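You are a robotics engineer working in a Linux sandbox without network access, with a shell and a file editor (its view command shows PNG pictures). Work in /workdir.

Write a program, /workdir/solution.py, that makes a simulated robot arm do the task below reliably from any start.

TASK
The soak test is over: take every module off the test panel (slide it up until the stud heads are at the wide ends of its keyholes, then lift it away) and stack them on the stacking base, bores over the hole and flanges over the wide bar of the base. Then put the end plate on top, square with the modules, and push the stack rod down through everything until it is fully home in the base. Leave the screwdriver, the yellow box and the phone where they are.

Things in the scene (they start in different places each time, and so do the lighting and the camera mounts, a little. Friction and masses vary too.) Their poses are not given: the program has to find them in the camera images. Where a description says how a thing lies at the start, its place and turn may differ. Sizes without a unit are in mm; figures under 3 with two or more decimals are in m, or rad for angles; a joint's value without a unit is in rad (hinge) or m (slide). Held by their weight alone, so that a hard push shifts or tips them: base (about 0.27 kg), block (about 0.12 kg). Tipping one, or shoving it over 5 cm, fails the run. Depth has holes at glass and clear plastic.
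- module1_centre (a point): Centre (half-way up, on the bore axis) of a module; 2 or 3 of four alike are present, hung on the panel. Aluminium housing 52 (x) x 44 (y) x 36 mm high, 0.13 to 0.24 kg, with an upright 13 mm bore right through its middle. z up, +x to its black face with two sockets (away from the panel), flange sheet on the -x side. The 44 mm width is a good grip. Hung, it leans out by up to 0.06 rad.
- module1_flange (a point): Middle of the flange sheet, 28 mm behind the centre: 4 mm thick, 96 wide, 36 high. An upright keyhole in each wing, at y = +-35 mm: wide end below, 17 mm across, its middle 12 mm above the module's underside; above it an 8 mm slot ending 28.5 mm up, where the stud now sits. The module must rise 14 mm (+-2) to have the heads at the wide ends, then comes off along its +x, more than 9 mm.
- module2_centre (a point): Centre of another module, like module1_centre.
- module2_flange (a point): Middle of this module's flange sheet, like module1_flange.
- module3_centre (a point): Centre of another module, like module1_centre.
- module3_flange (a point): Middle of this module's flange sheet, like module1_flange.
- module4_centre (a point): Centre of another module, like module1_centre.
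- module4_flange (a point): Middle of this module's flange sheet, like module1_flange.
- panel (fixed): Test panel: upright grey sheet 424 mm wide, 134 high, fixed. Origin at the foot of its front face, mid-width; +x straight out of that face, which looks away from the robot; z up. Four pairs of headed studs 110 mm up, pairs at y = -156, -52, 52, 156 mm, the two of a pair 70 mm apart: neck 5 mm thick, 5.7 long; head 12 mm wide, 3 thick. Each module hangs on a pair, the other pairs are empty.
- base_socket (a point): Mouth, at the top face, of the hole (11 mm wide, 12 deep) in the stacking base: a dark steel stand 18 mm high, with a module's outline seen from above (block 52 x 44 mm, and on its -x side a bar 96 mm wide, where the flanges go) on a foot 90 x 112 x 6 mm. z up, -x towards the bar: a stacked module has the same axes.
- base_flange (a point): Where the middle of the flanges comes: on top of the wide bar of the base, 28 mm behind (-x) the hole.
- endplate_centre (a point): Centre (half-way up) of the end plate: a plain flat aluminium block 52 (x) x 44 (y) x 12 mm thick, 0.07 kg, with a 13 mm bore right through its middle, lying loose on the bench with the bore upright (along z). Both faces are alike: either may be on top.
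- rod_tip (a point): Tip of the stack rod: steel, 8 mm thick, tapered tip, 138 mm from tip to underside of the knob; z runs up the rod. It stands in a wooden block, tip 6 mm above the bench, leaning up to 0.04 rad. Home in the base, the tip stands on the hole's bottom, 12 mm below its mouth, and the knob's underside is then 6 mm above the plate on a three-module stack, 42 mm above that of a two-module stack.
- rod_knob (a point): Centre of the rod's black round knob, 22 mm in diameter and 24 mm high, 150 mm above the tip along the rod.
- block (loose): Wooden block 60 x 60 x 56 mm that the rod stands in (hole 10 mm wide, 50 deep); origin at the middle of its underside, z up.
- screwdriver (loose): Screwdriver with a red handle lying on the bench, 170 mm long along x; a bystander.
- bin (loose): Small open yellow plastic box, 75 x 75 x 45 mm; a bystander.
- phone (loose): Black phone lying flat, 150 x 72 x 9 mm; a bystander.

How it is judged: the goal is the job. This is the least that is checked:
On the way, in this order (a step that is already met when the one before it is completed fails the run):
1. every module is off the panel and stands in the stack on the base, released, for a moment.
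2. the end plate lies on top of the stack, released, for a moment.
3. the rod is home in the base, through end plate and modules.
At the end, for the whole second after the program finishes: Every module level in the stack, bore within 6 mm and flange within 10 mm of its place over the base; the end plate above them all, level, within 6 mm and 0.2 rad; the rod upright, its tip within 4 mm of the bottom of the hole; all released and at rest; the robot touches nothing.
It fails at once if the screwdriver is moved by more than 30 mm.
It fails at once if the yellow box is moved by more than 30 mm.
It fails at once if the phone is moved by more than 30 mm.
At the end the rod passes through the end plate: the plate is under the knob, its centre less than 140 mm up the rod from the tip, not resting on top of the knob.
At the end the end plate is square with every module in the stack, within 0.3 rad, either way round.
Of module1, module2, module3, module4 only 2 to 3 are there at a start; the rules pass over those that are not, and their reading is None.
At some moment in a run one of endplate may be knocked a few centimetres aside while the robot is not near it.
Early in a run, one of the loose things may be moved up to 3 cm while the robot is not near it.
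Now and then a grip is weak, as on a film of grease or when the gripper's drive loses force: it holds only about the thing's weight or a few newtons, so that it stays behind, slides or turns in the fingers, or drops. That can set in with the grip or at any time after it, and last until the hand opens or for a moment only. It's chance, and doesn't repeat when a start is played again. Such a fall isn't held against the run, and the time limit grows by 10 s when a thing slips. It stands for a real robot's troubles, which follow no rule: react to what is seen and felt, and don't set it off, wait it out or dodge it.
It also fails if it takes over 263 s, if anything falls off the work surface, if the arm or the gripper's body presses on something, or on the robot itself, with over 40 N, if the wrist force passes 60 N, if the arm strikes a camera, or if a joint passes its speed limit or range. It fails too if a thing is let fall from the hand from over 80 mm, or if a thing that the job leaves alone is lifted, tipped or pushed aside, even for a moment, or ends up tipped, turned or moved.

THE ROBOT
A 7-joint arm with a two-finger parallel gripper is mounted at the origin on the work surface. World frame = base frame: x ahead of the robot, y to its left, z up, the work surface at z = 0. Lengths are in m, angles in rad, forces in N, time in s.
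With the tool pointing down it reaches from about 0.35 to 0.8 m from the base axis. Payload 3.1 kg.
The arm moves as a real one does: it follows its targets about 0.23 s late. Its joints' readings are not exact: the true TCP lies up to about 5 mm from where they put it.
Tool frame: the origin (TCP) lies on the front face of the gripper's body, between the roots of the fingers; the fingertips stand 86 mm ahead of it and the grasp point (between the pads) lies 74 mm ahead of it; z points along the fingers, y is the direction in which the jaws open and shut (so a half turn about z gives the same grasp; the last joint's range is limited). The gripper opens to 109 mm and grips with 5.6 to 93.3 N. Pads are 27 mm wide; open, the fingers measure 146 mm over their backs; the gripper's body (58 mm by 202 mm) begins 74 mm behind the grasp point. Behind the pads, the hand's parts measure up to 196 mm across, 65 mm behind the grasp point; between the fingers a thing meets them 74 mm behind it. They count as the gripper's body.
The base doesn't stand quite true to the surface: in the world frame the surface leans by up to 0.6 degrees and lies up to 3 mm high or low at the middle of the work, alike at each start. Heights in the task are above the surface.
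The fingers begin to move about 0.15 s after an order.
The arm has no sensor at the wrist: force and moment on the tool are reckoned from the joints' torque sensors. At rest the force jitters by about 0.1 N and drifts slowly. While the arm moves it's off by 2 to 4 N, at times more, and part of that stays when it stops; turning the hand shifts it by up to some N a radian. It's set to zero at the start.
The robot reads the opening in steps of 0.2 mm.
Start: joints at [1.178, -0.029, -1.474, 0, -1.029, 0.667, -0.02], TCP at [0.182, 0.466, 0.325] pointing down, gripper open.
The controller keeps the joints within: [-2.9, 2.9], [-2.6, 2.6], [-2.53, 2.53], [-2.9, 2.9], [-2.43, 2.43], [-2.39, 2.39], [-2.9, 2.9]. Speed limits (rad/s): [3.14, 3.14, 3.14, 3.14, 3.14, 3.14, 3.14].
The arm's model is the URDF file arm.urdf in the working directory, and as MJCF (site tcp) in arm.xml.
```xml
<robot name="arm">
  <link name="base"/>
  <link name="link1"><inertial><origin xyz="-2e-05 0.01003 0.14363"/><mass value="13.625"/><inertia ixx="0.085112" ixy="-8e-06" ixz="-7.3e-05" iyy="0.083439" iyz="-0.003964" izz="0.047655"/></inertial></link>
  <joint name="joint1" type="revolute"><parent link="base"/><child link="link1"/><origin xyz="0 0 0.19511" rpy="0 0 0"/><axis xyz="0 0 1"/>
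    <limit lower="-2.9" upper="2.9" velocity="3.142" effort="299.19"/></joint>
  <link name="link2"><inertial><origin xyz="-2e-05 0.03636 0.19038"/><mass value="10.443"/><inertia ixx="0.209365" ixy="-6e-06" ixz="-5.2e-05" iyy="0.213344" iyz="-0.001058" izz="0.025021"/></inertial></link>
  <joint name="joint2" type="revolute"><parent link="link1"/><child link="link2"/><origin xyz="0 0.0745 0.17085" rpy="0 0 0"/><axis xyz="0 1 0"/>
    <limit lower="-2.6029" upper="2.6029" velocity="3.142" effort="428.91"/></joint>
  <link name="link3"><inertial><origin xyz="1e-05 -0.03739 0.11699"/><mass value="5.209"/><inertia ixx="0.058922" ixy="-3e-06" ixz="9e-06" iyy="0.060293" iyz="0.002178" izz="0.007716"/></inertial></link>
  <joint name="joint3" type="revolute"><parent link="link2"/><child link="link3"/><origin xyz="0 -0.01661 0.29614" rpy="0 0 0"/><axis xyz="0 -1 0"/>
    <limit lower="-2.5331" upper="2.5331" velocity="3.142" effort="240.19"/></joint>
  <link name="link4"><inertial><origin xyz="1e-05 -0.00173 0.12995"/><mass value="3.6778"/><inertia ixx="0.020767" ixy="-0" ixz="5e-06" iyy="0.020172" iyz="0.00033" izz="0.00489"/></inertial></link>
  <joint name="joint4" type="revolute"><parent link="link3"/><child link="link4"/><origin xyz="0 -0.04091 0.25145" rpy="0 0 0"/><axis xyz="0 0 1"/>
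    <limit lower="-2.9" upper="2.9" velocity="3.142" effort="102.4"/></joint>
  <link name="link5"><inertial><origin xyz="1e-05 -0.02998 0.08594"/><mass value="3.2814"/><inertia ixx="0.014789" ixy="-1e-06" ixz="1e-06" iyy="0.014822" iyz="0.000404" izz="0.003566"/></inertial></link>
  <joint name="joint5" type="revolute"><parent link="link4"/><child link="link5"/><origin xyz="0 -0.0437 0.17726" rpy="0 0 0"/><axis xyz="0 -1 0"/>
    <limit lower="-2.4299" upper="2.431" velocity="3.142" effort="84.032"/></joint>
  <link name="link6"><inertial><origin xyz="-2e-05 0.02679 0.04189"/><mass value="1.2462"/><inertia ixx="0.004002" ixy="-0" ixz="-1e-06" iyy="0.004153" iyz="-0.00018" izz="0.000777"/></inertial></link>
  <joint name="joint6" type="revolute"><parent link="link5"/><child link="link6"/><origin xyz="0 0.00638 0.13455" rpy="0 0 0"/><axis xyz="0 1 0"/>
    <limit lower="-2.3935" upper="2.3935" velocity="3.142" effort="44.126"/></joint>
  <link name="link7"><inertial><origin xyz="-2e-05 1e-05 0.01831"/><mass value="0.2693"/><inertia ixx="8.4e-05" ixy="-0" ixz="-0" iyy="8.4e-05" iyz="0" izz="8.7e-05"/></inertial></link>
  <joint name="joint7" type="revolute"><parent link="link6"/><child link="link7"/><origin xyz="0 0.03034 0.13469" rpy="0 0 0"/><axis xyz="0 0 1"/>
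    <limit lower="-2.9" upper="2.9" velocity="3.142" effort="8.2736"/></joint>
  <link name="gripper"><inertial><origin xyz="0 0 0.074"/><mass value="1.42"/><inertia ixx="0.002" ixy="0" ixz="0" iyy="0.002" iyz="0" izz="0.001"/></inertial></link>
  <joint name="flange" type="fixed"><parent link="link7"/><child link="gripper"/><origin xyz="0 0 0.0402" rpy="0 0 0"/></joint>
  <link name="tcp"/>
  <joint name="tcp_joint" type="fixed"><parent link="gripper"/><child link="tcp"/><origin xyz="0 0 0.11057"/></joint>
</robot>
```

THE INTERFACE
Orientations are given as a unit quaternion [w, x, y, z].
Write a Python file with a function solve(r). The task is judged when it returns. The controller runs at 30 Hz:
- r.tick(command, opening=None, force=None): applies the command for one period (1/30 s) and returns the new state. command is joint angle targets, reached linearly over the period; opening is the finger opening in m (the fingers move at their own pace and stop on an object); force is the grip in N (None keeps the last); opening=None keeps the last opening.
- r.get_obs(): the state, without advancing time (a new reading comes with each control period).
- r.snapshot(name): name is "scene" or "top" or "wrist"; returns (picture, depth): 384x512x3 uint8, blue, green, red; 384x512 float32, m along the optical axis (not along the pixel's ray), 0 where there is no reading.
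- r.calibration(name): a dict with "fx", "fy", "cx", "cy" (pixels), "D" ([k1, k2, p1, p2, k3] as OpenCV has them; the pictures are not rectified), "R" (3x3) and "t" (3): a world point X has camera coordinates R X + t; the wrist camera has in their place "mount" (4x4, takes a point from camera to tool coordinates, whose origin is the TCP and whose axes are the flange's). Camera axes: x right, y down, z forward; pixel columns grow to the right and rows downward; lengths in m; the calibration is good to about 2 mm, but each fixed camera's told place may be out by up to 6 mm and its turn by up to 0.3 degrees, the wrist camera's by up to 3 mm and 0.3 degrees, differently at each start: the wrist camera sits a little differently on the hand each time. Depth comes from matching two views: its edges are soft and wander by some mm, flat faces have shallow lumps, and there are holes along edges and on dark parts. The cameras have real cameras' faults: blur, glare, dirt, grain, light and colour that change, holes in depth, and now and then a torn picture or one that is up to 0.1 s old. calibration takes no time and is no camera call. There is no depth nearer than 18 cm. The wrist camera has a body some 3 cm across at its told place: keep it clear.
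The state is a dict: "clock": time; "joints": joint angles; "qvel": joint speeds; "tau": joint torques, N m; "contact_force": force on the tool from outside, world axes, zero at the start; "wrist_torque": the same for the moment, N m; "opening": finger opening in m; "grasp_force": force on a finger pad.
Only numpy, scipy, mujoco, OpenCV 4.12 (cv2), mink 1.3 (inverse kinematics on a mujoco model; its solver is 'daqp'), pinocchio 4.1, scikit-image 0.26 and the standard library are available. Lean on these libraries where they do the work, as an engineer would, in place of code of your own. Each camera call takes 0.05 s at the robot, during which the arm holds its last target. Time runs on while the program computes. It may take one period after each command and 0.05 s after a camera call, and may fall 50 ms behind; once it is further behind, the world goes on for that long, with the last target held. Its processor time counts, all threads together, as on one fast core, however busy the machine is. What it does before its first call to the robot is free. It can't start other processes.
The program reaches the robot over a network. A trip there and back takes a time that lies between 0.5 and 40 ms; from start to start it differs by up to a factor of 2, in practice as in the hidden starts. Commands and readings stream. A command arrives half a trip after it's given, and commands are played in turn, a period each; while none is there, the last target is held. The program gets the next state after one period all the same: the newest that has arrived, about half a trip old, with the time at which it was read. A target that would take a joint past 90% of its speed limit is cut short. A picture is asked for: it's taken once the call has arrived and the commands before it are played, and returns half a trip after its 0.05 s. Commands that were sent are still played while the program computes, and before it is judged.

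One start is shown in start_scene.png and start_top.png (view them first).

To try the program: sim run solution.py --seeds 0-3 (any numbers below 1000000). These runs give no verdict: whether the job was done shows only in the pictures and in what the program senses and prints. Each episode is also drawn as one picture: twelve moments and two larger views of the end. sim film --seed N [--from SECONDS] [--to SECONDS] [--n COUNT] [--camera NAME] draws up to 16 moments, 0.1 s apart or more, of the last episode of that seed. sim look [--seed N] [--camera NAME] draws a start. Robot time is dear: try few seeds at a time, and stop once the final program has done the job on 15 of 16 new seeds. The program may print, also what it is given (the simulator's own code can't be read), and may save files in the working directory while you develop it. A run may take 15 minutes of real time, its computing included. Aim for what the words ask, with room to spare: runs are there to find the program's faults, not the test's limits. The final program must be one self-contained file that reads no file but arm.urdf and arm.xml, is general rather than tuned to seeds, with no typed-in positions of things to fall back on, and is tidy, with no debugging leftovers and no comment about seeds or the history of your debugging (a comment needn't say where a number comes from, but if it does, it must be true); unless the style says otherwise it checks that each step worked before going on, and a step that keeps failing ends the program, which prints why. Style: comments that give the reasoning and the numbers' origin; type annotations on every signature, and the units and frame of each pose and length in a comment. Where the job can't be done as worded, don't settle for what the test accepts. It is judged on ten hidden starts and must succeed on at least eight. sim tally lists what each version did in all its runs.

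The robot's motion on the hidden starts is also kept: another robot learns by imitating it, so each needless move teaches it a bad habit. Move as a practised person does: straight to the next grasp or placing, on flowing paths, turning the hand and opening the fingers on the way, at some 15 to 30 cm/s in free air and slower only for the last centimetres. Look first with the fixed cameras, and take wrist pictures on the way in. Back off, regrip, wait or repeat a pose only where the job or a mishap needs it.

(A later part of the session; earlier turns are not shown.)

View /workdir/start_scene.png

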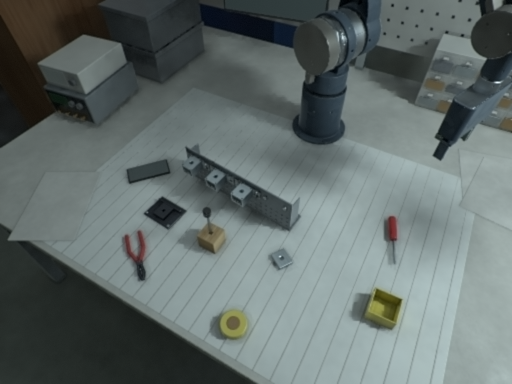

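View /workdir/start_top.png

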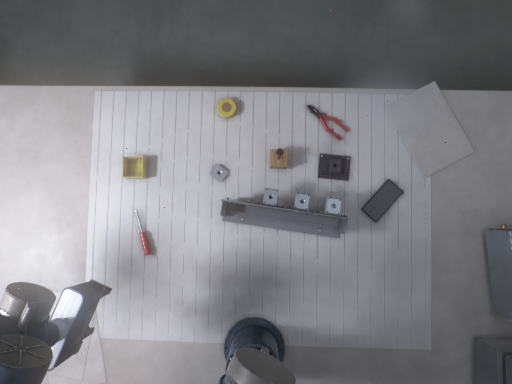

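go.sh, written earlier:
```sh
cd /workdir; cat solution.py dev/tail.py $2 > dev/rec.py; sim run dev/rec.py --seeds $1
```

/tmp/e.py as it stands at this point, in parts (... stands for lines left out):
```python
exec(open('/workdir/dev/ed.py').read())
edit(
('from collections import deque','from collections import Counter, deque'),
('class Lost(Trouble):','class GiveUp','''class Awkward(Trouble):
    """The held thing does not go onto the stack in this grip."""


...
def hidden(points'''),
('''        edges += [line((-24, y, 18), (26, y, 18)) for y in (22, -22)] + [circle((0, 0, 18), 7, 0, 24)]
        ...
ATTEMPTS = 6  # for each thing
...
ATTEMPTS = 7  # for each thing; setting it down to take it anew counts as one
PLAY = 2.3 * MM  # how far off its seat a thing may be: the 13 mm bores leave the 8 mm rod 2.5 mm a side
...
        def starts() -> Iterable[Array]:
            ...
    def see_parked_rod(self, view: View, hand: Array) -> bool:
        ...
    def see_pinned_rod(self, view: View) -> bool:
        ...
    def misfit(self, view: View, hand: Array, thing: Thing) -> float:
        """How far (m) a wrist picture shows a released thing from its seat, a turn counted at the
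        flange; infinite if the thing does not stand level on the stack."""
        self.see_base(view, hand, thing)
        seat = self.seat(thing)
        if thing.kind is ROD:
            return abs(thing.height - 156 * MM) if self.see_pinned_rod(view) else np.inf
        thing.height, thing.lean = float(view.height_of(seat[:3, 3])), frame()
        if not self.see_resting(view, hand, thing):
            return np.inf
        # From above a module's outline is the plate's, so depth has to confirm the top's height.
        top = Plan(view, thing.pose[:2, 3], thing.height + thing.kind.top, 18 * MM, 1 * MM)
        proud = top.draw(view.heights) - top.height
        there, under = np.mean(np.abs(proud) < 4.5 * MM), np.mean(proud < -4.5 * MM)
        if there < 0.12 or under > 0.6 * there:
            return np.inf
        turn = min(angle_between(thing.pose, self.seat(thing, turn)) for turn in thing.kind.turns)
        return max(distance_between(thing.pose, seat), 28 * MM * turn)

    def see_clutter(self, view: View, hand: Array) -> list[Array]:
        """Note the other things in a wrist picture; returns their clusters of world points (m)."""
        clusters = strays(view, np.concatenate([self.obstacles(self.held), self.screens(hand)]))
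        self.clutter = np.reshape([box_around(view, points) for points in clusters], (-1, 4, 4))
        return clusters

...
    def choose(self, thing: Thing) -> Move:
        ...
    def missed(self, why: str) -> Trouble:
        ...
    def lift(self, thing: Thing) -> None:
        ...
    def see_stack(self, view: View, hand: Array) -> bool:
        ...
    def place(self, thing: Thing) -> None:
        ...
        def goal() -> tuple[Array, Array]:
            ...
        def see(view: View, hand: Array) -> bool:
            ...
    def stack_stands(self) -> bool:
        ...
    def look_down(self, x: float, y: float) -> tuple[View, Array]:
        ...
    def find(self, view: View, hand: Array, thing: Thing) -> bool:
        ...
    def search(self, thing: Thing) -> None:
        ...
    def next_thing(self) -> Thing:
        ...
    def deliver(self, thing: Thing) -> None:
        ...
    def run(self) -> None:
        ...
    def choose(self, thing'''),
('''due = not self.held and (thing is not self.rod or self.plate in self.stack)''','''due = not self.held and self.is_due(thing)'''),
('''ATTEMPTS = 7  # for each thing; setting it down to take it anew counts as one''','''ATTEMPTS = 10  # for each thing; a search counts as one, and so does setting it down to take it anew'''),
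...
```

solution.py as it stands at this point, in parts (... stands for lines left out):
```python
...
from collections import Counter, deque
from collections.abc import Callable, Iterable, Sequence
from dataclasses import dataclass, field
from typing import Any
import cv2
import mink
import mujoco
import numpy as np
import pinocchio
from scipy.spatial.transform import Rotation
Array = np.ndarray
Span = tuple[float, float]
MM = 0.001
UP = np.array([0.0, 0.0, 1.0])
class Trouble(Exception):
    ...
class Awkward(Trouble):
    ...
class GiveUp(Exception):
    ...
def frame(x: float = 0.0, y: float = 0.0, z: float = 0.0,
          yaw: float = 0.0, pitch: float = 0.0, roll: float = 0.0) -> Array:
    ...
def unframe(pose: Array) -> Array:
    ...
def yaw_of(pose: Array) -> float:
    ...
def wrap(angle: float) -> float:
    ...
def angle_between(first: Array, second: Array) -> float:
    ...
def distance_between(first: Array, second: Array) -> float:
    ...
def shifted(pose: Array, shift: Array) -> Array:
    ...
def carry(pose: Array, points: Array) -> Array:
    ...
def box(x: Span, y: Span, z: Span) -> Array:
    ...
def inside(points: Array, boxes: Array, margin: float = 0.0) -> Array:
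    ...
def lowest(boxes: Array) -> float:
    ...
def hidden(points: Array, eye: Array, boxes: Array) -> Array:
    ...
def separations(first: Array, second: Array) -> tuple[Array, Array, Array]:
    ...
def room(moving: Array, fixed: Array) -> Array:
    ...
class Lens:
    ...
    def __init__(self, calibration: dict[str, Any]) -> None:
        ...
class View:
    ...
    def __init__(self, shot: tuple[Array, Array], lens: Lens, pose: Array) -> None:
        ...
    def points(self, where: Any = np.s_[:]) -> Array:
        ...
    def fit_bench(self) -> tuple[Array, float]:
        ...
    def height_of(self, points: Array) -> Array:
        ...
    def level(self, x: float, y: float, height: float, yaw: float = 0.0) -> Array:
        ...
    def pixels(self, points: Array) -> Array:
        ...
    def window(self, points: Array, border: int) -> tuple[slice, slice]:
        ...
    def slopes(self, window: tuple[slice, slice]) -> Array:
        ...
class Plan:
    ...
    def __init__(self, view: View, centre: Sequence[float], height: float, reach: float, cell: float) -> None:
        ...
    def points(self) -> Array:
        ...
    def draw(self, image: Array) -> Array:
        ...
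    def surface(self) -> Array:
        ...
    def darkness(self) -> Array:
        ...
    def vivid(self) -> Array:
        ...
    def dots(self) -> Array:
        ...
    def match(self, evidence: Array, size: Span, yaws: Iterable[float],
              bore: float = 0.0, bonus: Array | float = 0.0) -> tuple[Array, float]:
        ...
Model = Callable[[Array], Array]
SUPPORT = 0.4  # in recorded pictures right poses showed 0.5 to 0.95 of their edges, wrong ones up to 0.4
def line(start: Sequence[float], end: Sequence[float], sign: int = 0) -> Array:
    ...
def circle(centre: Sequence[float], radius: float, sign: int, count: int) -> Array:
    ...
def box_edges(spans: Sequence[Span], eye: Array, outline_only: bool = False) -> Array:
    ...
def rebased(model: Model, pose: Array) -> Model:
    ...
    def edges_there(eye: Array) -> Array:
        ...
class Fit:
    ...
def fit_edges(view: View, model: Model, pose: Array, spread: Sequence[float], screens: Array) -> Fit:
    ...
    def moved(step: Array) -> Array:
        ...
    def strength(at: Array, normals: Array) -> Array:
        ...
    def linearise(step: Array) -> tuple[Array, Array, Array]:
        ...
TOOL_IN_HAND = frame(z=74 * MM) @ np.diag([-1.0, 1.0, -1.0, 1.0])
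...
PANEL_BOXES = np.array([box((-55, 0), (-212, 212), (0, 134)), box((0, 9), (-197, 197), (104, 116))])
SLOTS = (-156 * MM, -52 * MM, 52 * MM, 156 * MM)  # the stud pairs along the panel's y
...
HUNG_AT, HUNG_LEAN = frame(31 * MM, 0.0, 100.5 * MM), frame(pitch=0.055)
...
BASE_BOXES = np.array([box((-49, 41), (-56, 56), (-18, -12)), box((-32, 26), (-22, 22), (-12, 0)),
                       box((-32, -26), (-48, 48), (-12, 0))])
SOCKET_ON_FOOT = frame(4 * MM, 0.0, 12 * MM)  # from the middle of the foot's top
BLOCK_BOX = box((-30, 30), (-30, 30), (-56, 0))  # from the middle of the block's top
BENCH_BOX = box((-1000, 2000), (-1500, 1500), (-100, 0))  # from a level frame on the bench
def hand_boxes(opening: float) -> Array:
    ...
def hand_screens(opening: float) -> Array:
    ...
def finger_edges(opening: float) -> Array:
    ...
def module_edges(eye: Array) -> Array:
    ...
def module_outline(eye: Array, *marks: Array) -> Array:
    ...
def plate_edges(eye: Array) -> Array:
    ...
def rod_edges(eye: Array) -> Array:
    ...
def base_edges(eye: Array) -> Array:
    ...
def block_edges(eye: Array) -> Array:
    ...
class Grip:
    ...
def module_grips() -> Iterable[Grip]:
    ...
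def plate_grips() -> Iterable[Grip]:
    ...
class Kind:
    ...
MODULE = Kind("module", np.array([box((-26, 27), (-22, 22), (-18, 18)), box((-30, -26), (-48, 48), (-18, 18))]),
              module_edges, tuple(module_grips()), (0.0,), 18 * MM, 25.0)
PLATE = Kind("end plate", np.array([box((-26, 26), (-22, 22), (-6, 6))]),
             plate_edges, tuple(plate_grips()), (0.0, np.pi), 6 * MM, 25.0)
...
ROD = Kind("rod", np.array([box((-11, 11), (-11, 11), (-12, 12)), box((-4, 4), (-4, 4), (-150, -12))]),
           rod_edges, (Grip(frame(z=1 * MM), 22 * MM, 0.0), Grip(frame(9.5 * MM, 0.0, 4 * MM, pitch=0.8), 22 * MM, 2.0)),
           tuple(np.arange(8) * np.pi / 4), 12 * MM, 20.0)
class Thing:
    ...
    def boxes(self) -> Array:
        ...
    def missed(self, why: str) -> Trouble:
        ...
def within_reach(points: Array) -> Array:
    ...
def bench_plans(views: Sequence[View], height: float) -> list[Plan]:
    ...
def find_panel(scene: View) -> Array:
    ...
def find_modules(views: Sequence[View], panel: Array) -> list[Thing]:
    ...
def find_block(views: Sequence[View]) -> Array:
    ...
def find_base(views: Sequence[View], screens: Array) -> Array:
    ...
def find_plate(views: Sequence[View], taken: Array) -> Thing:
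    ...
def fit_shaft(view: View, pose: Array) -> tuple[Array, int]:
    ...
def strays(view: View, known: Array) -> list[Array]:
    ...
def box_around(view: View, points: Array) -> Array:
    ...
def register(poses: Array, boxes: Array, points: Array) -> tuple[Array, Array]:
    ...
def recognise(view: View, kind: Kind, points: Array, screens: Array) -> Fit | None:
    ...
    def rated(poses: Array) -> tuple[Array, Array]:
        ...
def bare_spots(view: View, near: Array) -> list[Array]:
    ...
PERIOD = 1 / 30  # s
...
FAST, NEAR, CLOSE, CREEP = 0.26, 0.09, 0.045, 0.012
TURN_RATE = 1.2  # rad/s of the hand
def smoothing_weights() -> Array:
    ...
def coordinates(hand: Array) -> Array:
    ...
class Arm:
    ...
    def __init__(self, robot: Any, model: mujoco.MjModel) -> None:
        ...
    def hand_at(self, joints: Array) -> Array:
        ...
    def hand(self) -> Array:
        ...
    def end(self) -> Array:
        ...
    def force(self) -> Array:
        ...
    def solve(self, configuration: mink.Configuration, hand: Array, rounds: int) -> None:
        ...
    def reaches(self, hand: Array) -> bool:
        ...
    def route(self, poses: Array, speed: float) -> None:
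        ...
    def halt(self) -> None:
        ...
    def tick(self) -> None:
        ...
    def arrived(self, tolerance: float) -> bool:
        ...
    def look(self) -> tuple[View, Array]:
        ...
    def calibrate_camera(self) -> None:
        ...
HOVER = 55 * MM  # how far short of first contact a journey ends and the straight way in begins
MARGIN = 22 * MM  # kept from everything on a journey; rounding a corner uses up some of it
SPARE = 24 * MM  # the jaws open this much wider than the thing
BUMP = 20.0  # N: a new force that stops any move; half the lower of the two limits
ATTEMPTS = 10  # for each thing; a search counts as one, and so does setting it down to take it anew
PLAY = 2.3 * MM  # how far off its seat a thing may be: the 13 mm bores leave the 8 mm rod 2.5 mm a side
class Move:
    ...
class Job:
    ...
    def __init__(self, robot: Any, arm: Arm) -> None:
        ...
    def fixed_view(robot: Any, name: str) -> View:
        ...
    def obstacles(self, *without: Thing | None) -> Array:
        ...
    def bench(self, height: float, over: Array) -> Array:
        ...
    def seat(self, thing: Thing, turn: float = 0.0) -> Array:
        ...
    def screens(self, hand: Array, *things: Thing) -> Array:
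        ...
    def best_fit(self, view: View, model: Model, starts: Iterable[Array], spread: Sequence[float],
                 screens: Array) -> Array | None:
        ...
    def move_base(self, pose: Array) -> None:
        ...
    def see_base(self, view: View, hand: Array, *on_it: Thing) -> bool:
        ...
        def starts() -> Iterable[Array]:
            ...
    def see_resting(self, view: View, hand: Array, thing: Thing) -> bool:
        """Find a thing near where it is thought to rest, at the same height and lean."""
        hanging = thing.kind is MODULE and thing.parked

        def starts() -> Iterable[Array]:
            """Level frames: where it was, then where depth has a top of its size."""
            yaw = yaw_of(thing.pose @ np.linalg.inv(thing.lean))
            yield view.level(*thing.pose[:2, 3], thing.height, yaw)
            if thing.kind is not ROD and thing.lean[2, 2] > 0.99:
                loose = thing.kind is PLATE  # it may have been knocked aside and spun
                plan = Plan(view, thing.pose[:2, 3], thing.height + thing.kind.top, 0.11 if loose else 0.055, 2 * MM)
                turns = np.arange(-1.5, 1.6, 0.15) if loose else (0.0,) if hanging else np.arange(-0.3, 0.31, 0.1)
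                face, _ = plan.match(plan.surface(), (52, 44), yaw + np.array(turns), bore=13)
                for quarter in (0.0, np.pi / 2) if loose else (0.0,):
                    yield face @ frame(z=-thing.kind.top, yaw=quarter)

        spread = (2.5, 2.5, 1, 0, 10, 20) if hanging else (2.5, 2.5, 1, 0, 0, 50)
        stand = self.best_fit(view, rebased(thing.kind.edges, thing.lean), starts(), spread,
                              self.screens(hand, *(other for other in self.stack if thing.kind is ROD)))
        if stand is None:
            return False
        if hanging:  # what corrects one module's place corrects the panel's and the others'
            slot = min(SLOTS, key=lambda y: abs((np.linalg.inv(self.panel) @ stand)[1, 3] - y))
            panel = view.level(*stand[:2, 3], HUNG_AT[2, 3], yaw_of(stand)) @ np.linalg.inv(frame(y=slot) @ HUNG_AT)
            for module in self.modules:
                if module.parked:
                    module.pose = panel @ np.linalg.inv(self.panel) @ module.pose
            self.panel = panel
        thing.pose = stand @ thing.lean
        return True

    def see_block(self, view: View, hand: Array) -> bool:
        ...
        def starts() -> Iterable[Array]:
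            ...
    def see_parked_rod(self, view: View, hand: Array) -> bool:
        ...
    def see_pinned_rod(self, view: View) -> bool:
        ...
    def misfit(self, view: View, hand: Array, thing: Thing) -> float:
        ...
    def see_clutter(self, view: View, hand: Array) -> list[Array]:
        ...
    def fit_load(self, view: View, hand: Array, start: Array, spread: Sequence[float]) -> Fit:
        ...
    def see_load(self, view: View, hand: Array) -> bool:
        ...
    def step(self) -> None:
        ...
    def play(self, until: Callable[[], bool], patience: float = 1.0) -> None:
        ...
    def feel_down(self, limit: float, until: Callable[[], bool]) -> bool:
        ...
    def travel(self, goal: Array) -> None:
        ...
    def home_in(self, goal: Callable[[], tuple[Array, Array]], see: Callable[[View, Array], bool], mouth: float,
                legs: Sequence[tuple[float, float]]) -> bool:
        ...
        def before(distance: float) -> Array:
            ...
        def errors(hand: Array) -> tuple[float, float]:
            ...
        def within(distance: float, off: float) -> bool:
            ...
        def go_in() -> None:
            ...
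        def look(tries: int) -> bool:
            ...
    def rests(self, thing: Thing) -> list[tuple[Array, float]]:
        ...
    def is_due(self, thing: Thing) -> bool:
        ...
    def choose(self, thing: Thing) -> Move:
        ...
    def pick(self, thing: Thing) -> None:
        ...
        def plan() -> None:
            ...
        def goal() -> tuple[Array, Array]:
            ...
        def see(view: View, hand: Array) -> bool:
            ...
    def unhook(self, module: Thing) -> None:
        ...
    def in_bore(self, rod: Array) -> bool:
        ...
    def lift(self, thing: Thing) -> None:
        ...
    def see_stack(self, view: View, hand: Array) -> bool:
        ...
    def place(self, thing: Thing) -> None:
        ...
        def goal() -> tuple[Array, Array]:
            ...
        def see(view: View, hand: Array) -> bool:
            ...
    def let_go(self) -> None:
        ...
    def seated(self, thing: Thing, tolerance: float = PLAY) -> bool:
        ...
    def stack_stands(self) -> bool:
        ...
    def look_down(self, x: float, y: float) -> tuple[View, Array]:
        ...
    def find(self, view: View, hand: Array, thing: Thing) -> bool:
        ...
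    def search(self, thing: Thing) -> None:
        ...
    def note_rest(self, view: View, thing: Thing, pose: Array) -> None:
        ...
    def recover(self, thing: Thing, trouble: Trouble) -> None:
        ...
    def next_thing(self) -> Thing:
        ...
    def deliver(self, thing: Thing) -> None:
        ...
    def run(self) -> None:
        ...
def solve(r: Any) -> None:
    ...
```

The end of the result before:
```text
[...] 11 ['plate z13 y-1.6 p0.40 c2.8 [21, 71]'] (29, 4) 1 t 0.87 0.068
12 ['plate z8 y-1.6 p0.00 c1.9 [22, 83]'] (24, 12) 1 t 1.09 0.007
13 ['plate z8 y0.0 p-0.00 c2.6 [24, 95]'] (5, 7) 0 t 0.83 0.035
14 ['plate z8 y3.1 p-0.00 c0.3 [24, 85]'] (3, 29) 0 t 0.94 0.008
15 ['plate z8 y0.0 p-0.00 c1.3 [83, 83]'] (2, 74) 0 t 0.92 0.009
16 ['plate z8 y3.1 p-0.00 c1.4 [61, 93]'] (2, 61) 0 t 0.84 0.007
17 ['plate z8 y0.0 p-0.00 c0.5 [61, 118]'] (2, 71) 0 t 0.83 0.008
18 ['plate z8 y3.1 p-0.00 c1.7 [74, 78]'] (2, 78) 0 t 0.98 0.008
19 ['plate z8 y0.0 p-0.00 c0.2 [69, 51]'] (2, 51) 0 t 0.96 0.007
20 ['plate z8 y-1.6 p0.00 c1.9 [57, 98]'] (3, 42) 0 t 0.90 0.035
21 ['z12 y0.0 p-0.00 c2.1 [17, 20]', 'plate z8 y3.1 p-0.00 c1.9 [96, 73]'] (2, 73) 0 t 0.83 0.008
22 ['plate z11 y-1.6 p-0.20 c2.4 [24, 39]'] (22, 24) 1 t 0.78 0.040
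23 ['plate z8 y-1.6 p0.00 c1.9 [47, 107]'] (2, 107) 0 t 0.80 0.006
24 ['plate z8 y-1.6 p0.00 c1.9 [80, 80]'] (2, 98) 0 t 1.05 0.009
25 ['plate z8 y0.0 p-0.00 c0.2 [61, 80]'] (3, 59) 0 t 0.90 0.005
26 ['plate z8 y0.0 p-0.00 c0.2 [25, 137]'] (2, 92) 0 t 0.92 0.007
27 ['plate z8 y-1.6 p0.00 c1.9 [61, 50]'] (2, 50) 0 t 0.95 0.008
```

```bash
cd /workdir && cat > /tmp/e.py <<'E'
exec(open('/workdir/dev/ed.py').read())
edit(
('''        self.see_base(view, hand, thing)
        seat = self.seat(thing)''','''    def see_clutter(''','''        on_base = np.linalg.inv(self.base) @ thing.pose
        self.see_base(view, hand, thing)
        thing.pose, seat = self.base @ on_base, self.seat(thing)
        if thing.kind is ROD:
            return abs(thing.height - 156 * MM) if self.see_pinned_rod(view) else np.inf
        thing.height, thing.lean = 18 * MM + (np.linalg.inv(self.base) @ seat)[2, 3], frame()
        outlined = self.see_resting(view, hand, thing)
        # From above a module's outline is the plate's, so depth has to confirm the top's height.
        # If the edges are too faint, depth alone has to show it where it was last known.
        top = Plan(view, thing.pose[:2, 3], thing.height + thing.kind.top, 18 * MM, 1 * MM)
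        proud = top.draw(view.heights) - top.height
        there, under = np.mean(np.abs(proud) < 4.5 * MM), np.mean(proud < -4.5 * MM)
        if there < 0.12 or under > (0.6 if outlined else 0.2) * there:
            return np.inf
        turn = min(angle_between(thing.pose, self.seat(thing, turn)) for turn in thing.kind.turns)
        return max(np.linalg.norm((np.linalg.inv(seat) @ thing.pose)[:2, 3]), 28 * MM * turn)

'''),
('''self.screens(hand, *(other for other in self.stack if thing.kind is ROD)))''','''self.screens(hand, *(self.stack if thing is self.rod else [self.rod])))'''),
)
E
python3 /tmp/e.py && bash dev/go.sh 1-3
```

```text
seed 1: ran (57.12 s, 1.7 s of it while the program computed)
  peaks (forces smoothed over 0.04 s; joint_speed as a share of its limit): {'wrist_N': 9.35, 'joint_speed': 0.75}
  printed:
    module: 1.1 mm from its seat
    module: 1.3 mm from its seat
    end plate: the hand cannot put it on the stack as it is held
    end plate: found 6 mm up, tilted by 0.00 rad
    end plate: 0.7 mm from its seat
    end plate: not on the stack
    module: 1.8 mm from its seat
    rod: the stack is not ready for it
    end plate: found 9 mm up, tilted by 0.11 rad
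    module: 1.4 mm from its seat
    end plate: the way leads out of the arm's reach
    end plate: the way leads out of the arm's reach
    end plate: the way leads out of the arm's reach
    end plate: the way leads out of the arm's reach
    end plate: the way leads out of the arm's reach
    giving up: the end plate could not be stacked in 10 tries
    record 12 t 55.7
seed 2: stopped at 86.23 s: the program stopped with an error, or used up its computing time (86.23 s, 0.81 s of it while the program computed)
  peaks (forces smoothed over 0.04 s; joint_speed as a share of its limit): {'wrist_N': 10.86, 'joint_speed': 0.58}
  printed:
    Traceback (most recent call last):
      File "/workdir/dev/rec.py", line 1744, in solve
        _pk.dump(_REC,f); f.close(); print('record',k,'t',round(_clock[0],1))
        ~~~~~~~~^^^^^^^^
    OSError: [Errno 27] File too large
    module: 0.4 mm from its seat
    module: 0.7 mm from its seat
    module: the hand bumped into something
    module: 0.6 mm from its seat
    end plate: 1.3 mm from its seat
    end plate: not on the stack
    module: 0.8 mm from its seat
    rod: the stack is not ready for it
    end plate: found 5 mm up, tilted by 0.00 rad
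    module: 0.6 mm from its seat
    end plate: the hand cannot put it on the stack as it is held
    end plate: 1.0 mm from its seat
    rod: 0.4 mm from its seat
    end plate: 1.1 mm from its seat
    done: the stack is built and the rod is home
seed 3: stopped at 58.23 s: the force at the wrist passed 60 N (58.23 s, 1.28 s of it while the program computed)
  peaks (forces smoothed over 0.04 s; joint_speed as a share of its limit): {'wrist_N': 60.4, 'joint_speed': 0.36}
  printed:
    module: 0.4 mm from its seat
    module: 1.5 mm from its seat
    module: 0.7 mm from its seat
    end plate: the hand cannot put it on the stack as it is held
    end plate: 0.9 mm from its seat
    end plate: not on the stack
    module: 0.4 mm from its seat
    rod: the stack is not ready for it
    end plate: found 5 mm up, tilted by 0.00 rad
    module: 0.3 mm from its seat
    end plate: the hand bumped into something
    end plate: the hand bumped into something
seed 1 drawn, picture: /workdir/pics/film_45_1.png
seed 2 drawn, picture: /workdir/pics/film_45_2.png
seed 3 drawn, picture: /workdir/pics/film_45_3.png
3 run
```

View /workdir/pics/film_45_3.png

View /workdir/pics/film_45_1.png

```bash
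cd /workdir && ls -la data/run_* pics | head -100; sim tally
```

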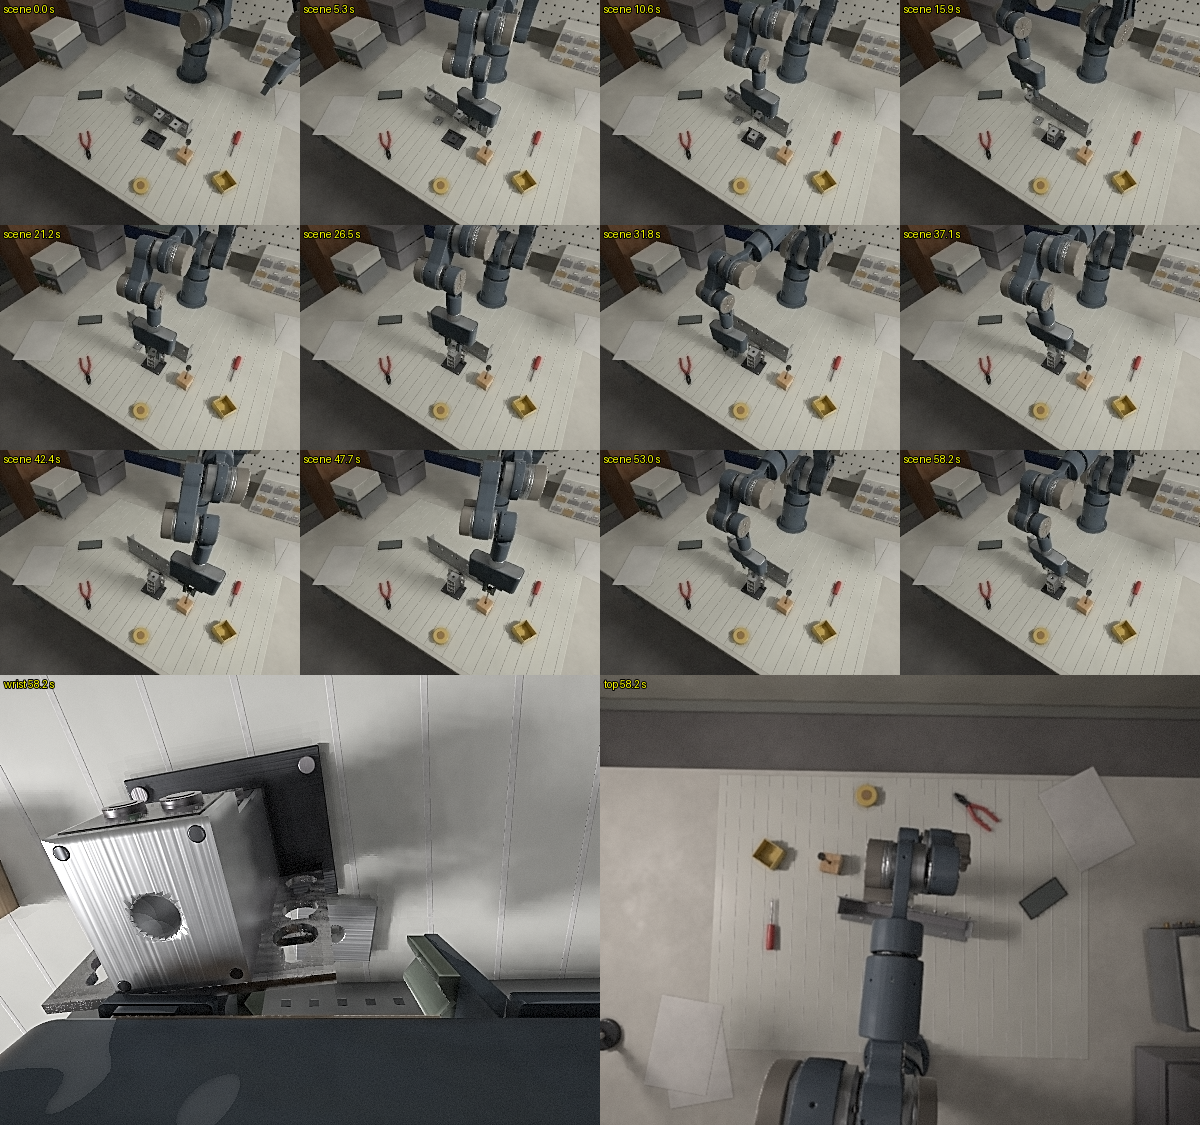

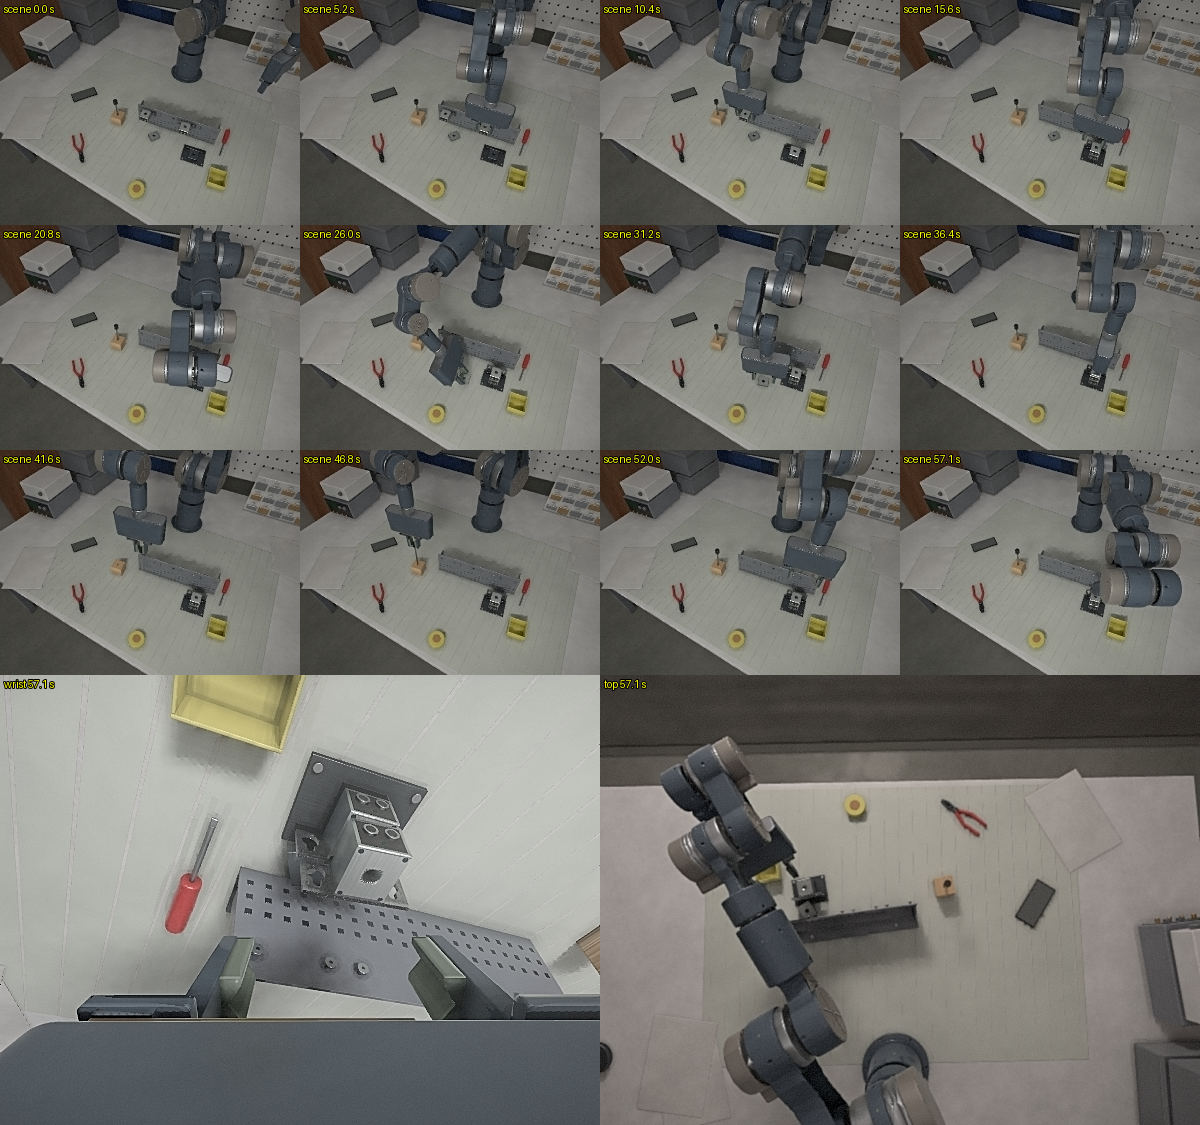

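```text
-rw-r--r-- 1 agent agent 11191022 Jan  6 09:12 data/run_0.pkl
-rw-r--r-- 1 agent agent 40628657 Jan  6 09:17 data/run_1.pkl
-rw-r--r-- 1 agent agent 29439219 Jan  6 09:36 data/run_10.pkl
-rw-r--r-- 1 agent agent 57648975 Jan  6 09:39 data/run_11.pkl
-rw-r--r-- 1 agent agent 60586701 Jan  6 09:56 data/run_12.pkl
-rw-r--r-- 1 agent agent 67108864 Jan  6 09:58 data/run_13.pkl
-rw-r--r-- 1 agent agent  9756931 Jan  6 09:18 data/run_2.pkl
-rw-r--r-- 1 agent agent 12584321 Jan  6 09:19 data/run_3.pkl
-rw-r--r-- 1 agent agent 40668991 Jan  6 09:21 data/run_4.pkl
-rw-r--r-- 1 agent agent 50408150 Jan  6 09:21 data/run_5.pkl
-rw-r--r-- 1 agent agent 42030766 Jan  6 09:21 data/run_6.pkl
-rw-r--r-- 1 agent agent 53274235 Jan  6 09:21 data/run_7.pkl
-rw-r--r-- 1 agent agent 40654591 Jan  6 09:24 data/run_8.pkl
-rw-r--r-- 1 agent agent 42080047 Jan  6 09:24 data/run_9.pkl

pics:
total 34868
drwxr-xr-x 2 agent agent    4096 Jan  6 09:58 .
drwxr-xr-x 5 agent agent    4096 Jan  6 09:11 ..
-rw-r--r-- 1 agent agent  548364 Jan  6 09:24 a.png
-rw-r--r-- 1 agent agent 1836849 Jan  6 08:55 film_10_0.png
-rw-r--r-- 1 agent agent 1713494 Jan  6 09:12 film_31_0.png
-rw-r--r-- 1 agent agent 1831449 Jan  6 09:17 film_32_0.png
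-rw-r--r-- 1 agent agent 1530574 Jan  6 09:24 film_40_1.png
-rw-r--r-- 1 agent agent 1747201 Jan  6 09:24 film_40_2.png
-rw-r--r-- 1 agent agent 1884998 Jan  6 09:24 film_40_3.png
-rw-r--r-- 1 agent agent 1862445 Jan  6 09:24 film_40_4.png
-rw-r--r-- 1 agent agent 1825845 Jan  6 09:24 film_40_5.png
-rw-r--r-- 1 agent agent 1872867 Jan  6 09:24 film_40_6.png
-rw-r--r-- 1 agent agent 1901529 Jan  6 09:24 film_40_7.png
-rw-r--r-- 1 agent agent 1927146 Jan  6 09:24 film_40_8.png
-rw-r--r-- 1 agent agent 1840456 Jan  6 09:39 film_42_1.png
-rw-r--r-- 1 agent agent 1880417 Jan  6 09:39 film_42_2.png
-rw-r--r-- 1 agent agent 1842597 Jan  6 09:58 film_45_1.png
-rw-r--r-- 1 agent agent 1844158 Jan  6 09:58 film_45_2.png
-rw-r--r-- 1 agent agent 1919398 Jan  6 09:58 film_45_3.png
-rw-r--r-- 1 agent agent 1798221 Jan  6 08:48 film_9_0.png
-rw-r--r-- 1 agent agent  193281 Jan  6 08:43 look_1.png
-rw-r--r-- 1 agent agent  205634 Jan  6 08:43 look_2.png
-rw-r--r-- 1 agent agent  208068 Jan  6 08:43 look_3.png
-rw-r--r-- 1 agent agent  734777 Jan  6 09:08 part_0_0.png
-rw-r--r-- 1 agent agent  556449 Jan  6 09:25 part_1_2.png
-rw-r--r-- 1 agent agent 1436658 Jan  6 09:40 part_2_2.png
-rw-r--r-- 1 agent agent  464506 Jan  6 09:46 v.png
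-rw-r--r-- 1 agent agent  231248 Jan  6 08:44 w.png
version 1, dev/cap0.py: 8 runs, on seeds 0-7; peak wrist force 0 N, highest fall 0 mm, largest shift of a thing to be left alone 0 mm
version 2, dev/cap1.py: 1 runs, on seeds 0; peak wrist force 1 N, highest fall 0 mm, largest shift of a thing to be left alone 0 mm
version 3, dev/cap2.py: 1 runs, on seeds 0; peak wrist force 24 N, highest fall 0 mm, largest shift of a thing to be left alone 1 mm
version 4, dev/cap0.py: 20 runs, on seeds 8-27; peak wrist force 0 N, highest fall 0 mm, largest shift of a thing to be left alone 0 mm
version 5, dev/rec.py: 1 runs, on seeds 0; peak wrist force 28 N, highest fall 0 mm, largest shift of a thing to be left alone 0 mm
version 6, dev/rec.py: 1 runs, on seeds 0; peak wrist force 9 N, highest fall 0 mm, largest shift of a thing to be left alone 1 mm
version 7, dev/rec.py: 8 runs, on seeds 1-8; peak wrist force 24 N, highest fall 48 mm, largest shift of a thing to be left alone 4 mm
version 8, dev/rec.py: 2 runs, on seeds 1-2; peak wrist force 44 N, highest fall 75 mm, largest shift of a thing to be left alone 1 mm
version 9, dev/rec.py: 3 runs, on seeds 1-3; peak wrist force 60 N, highest fall 75 mm, largest shift of a thing to be left alone 2 mm
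The program as it stands hasn't run.
```

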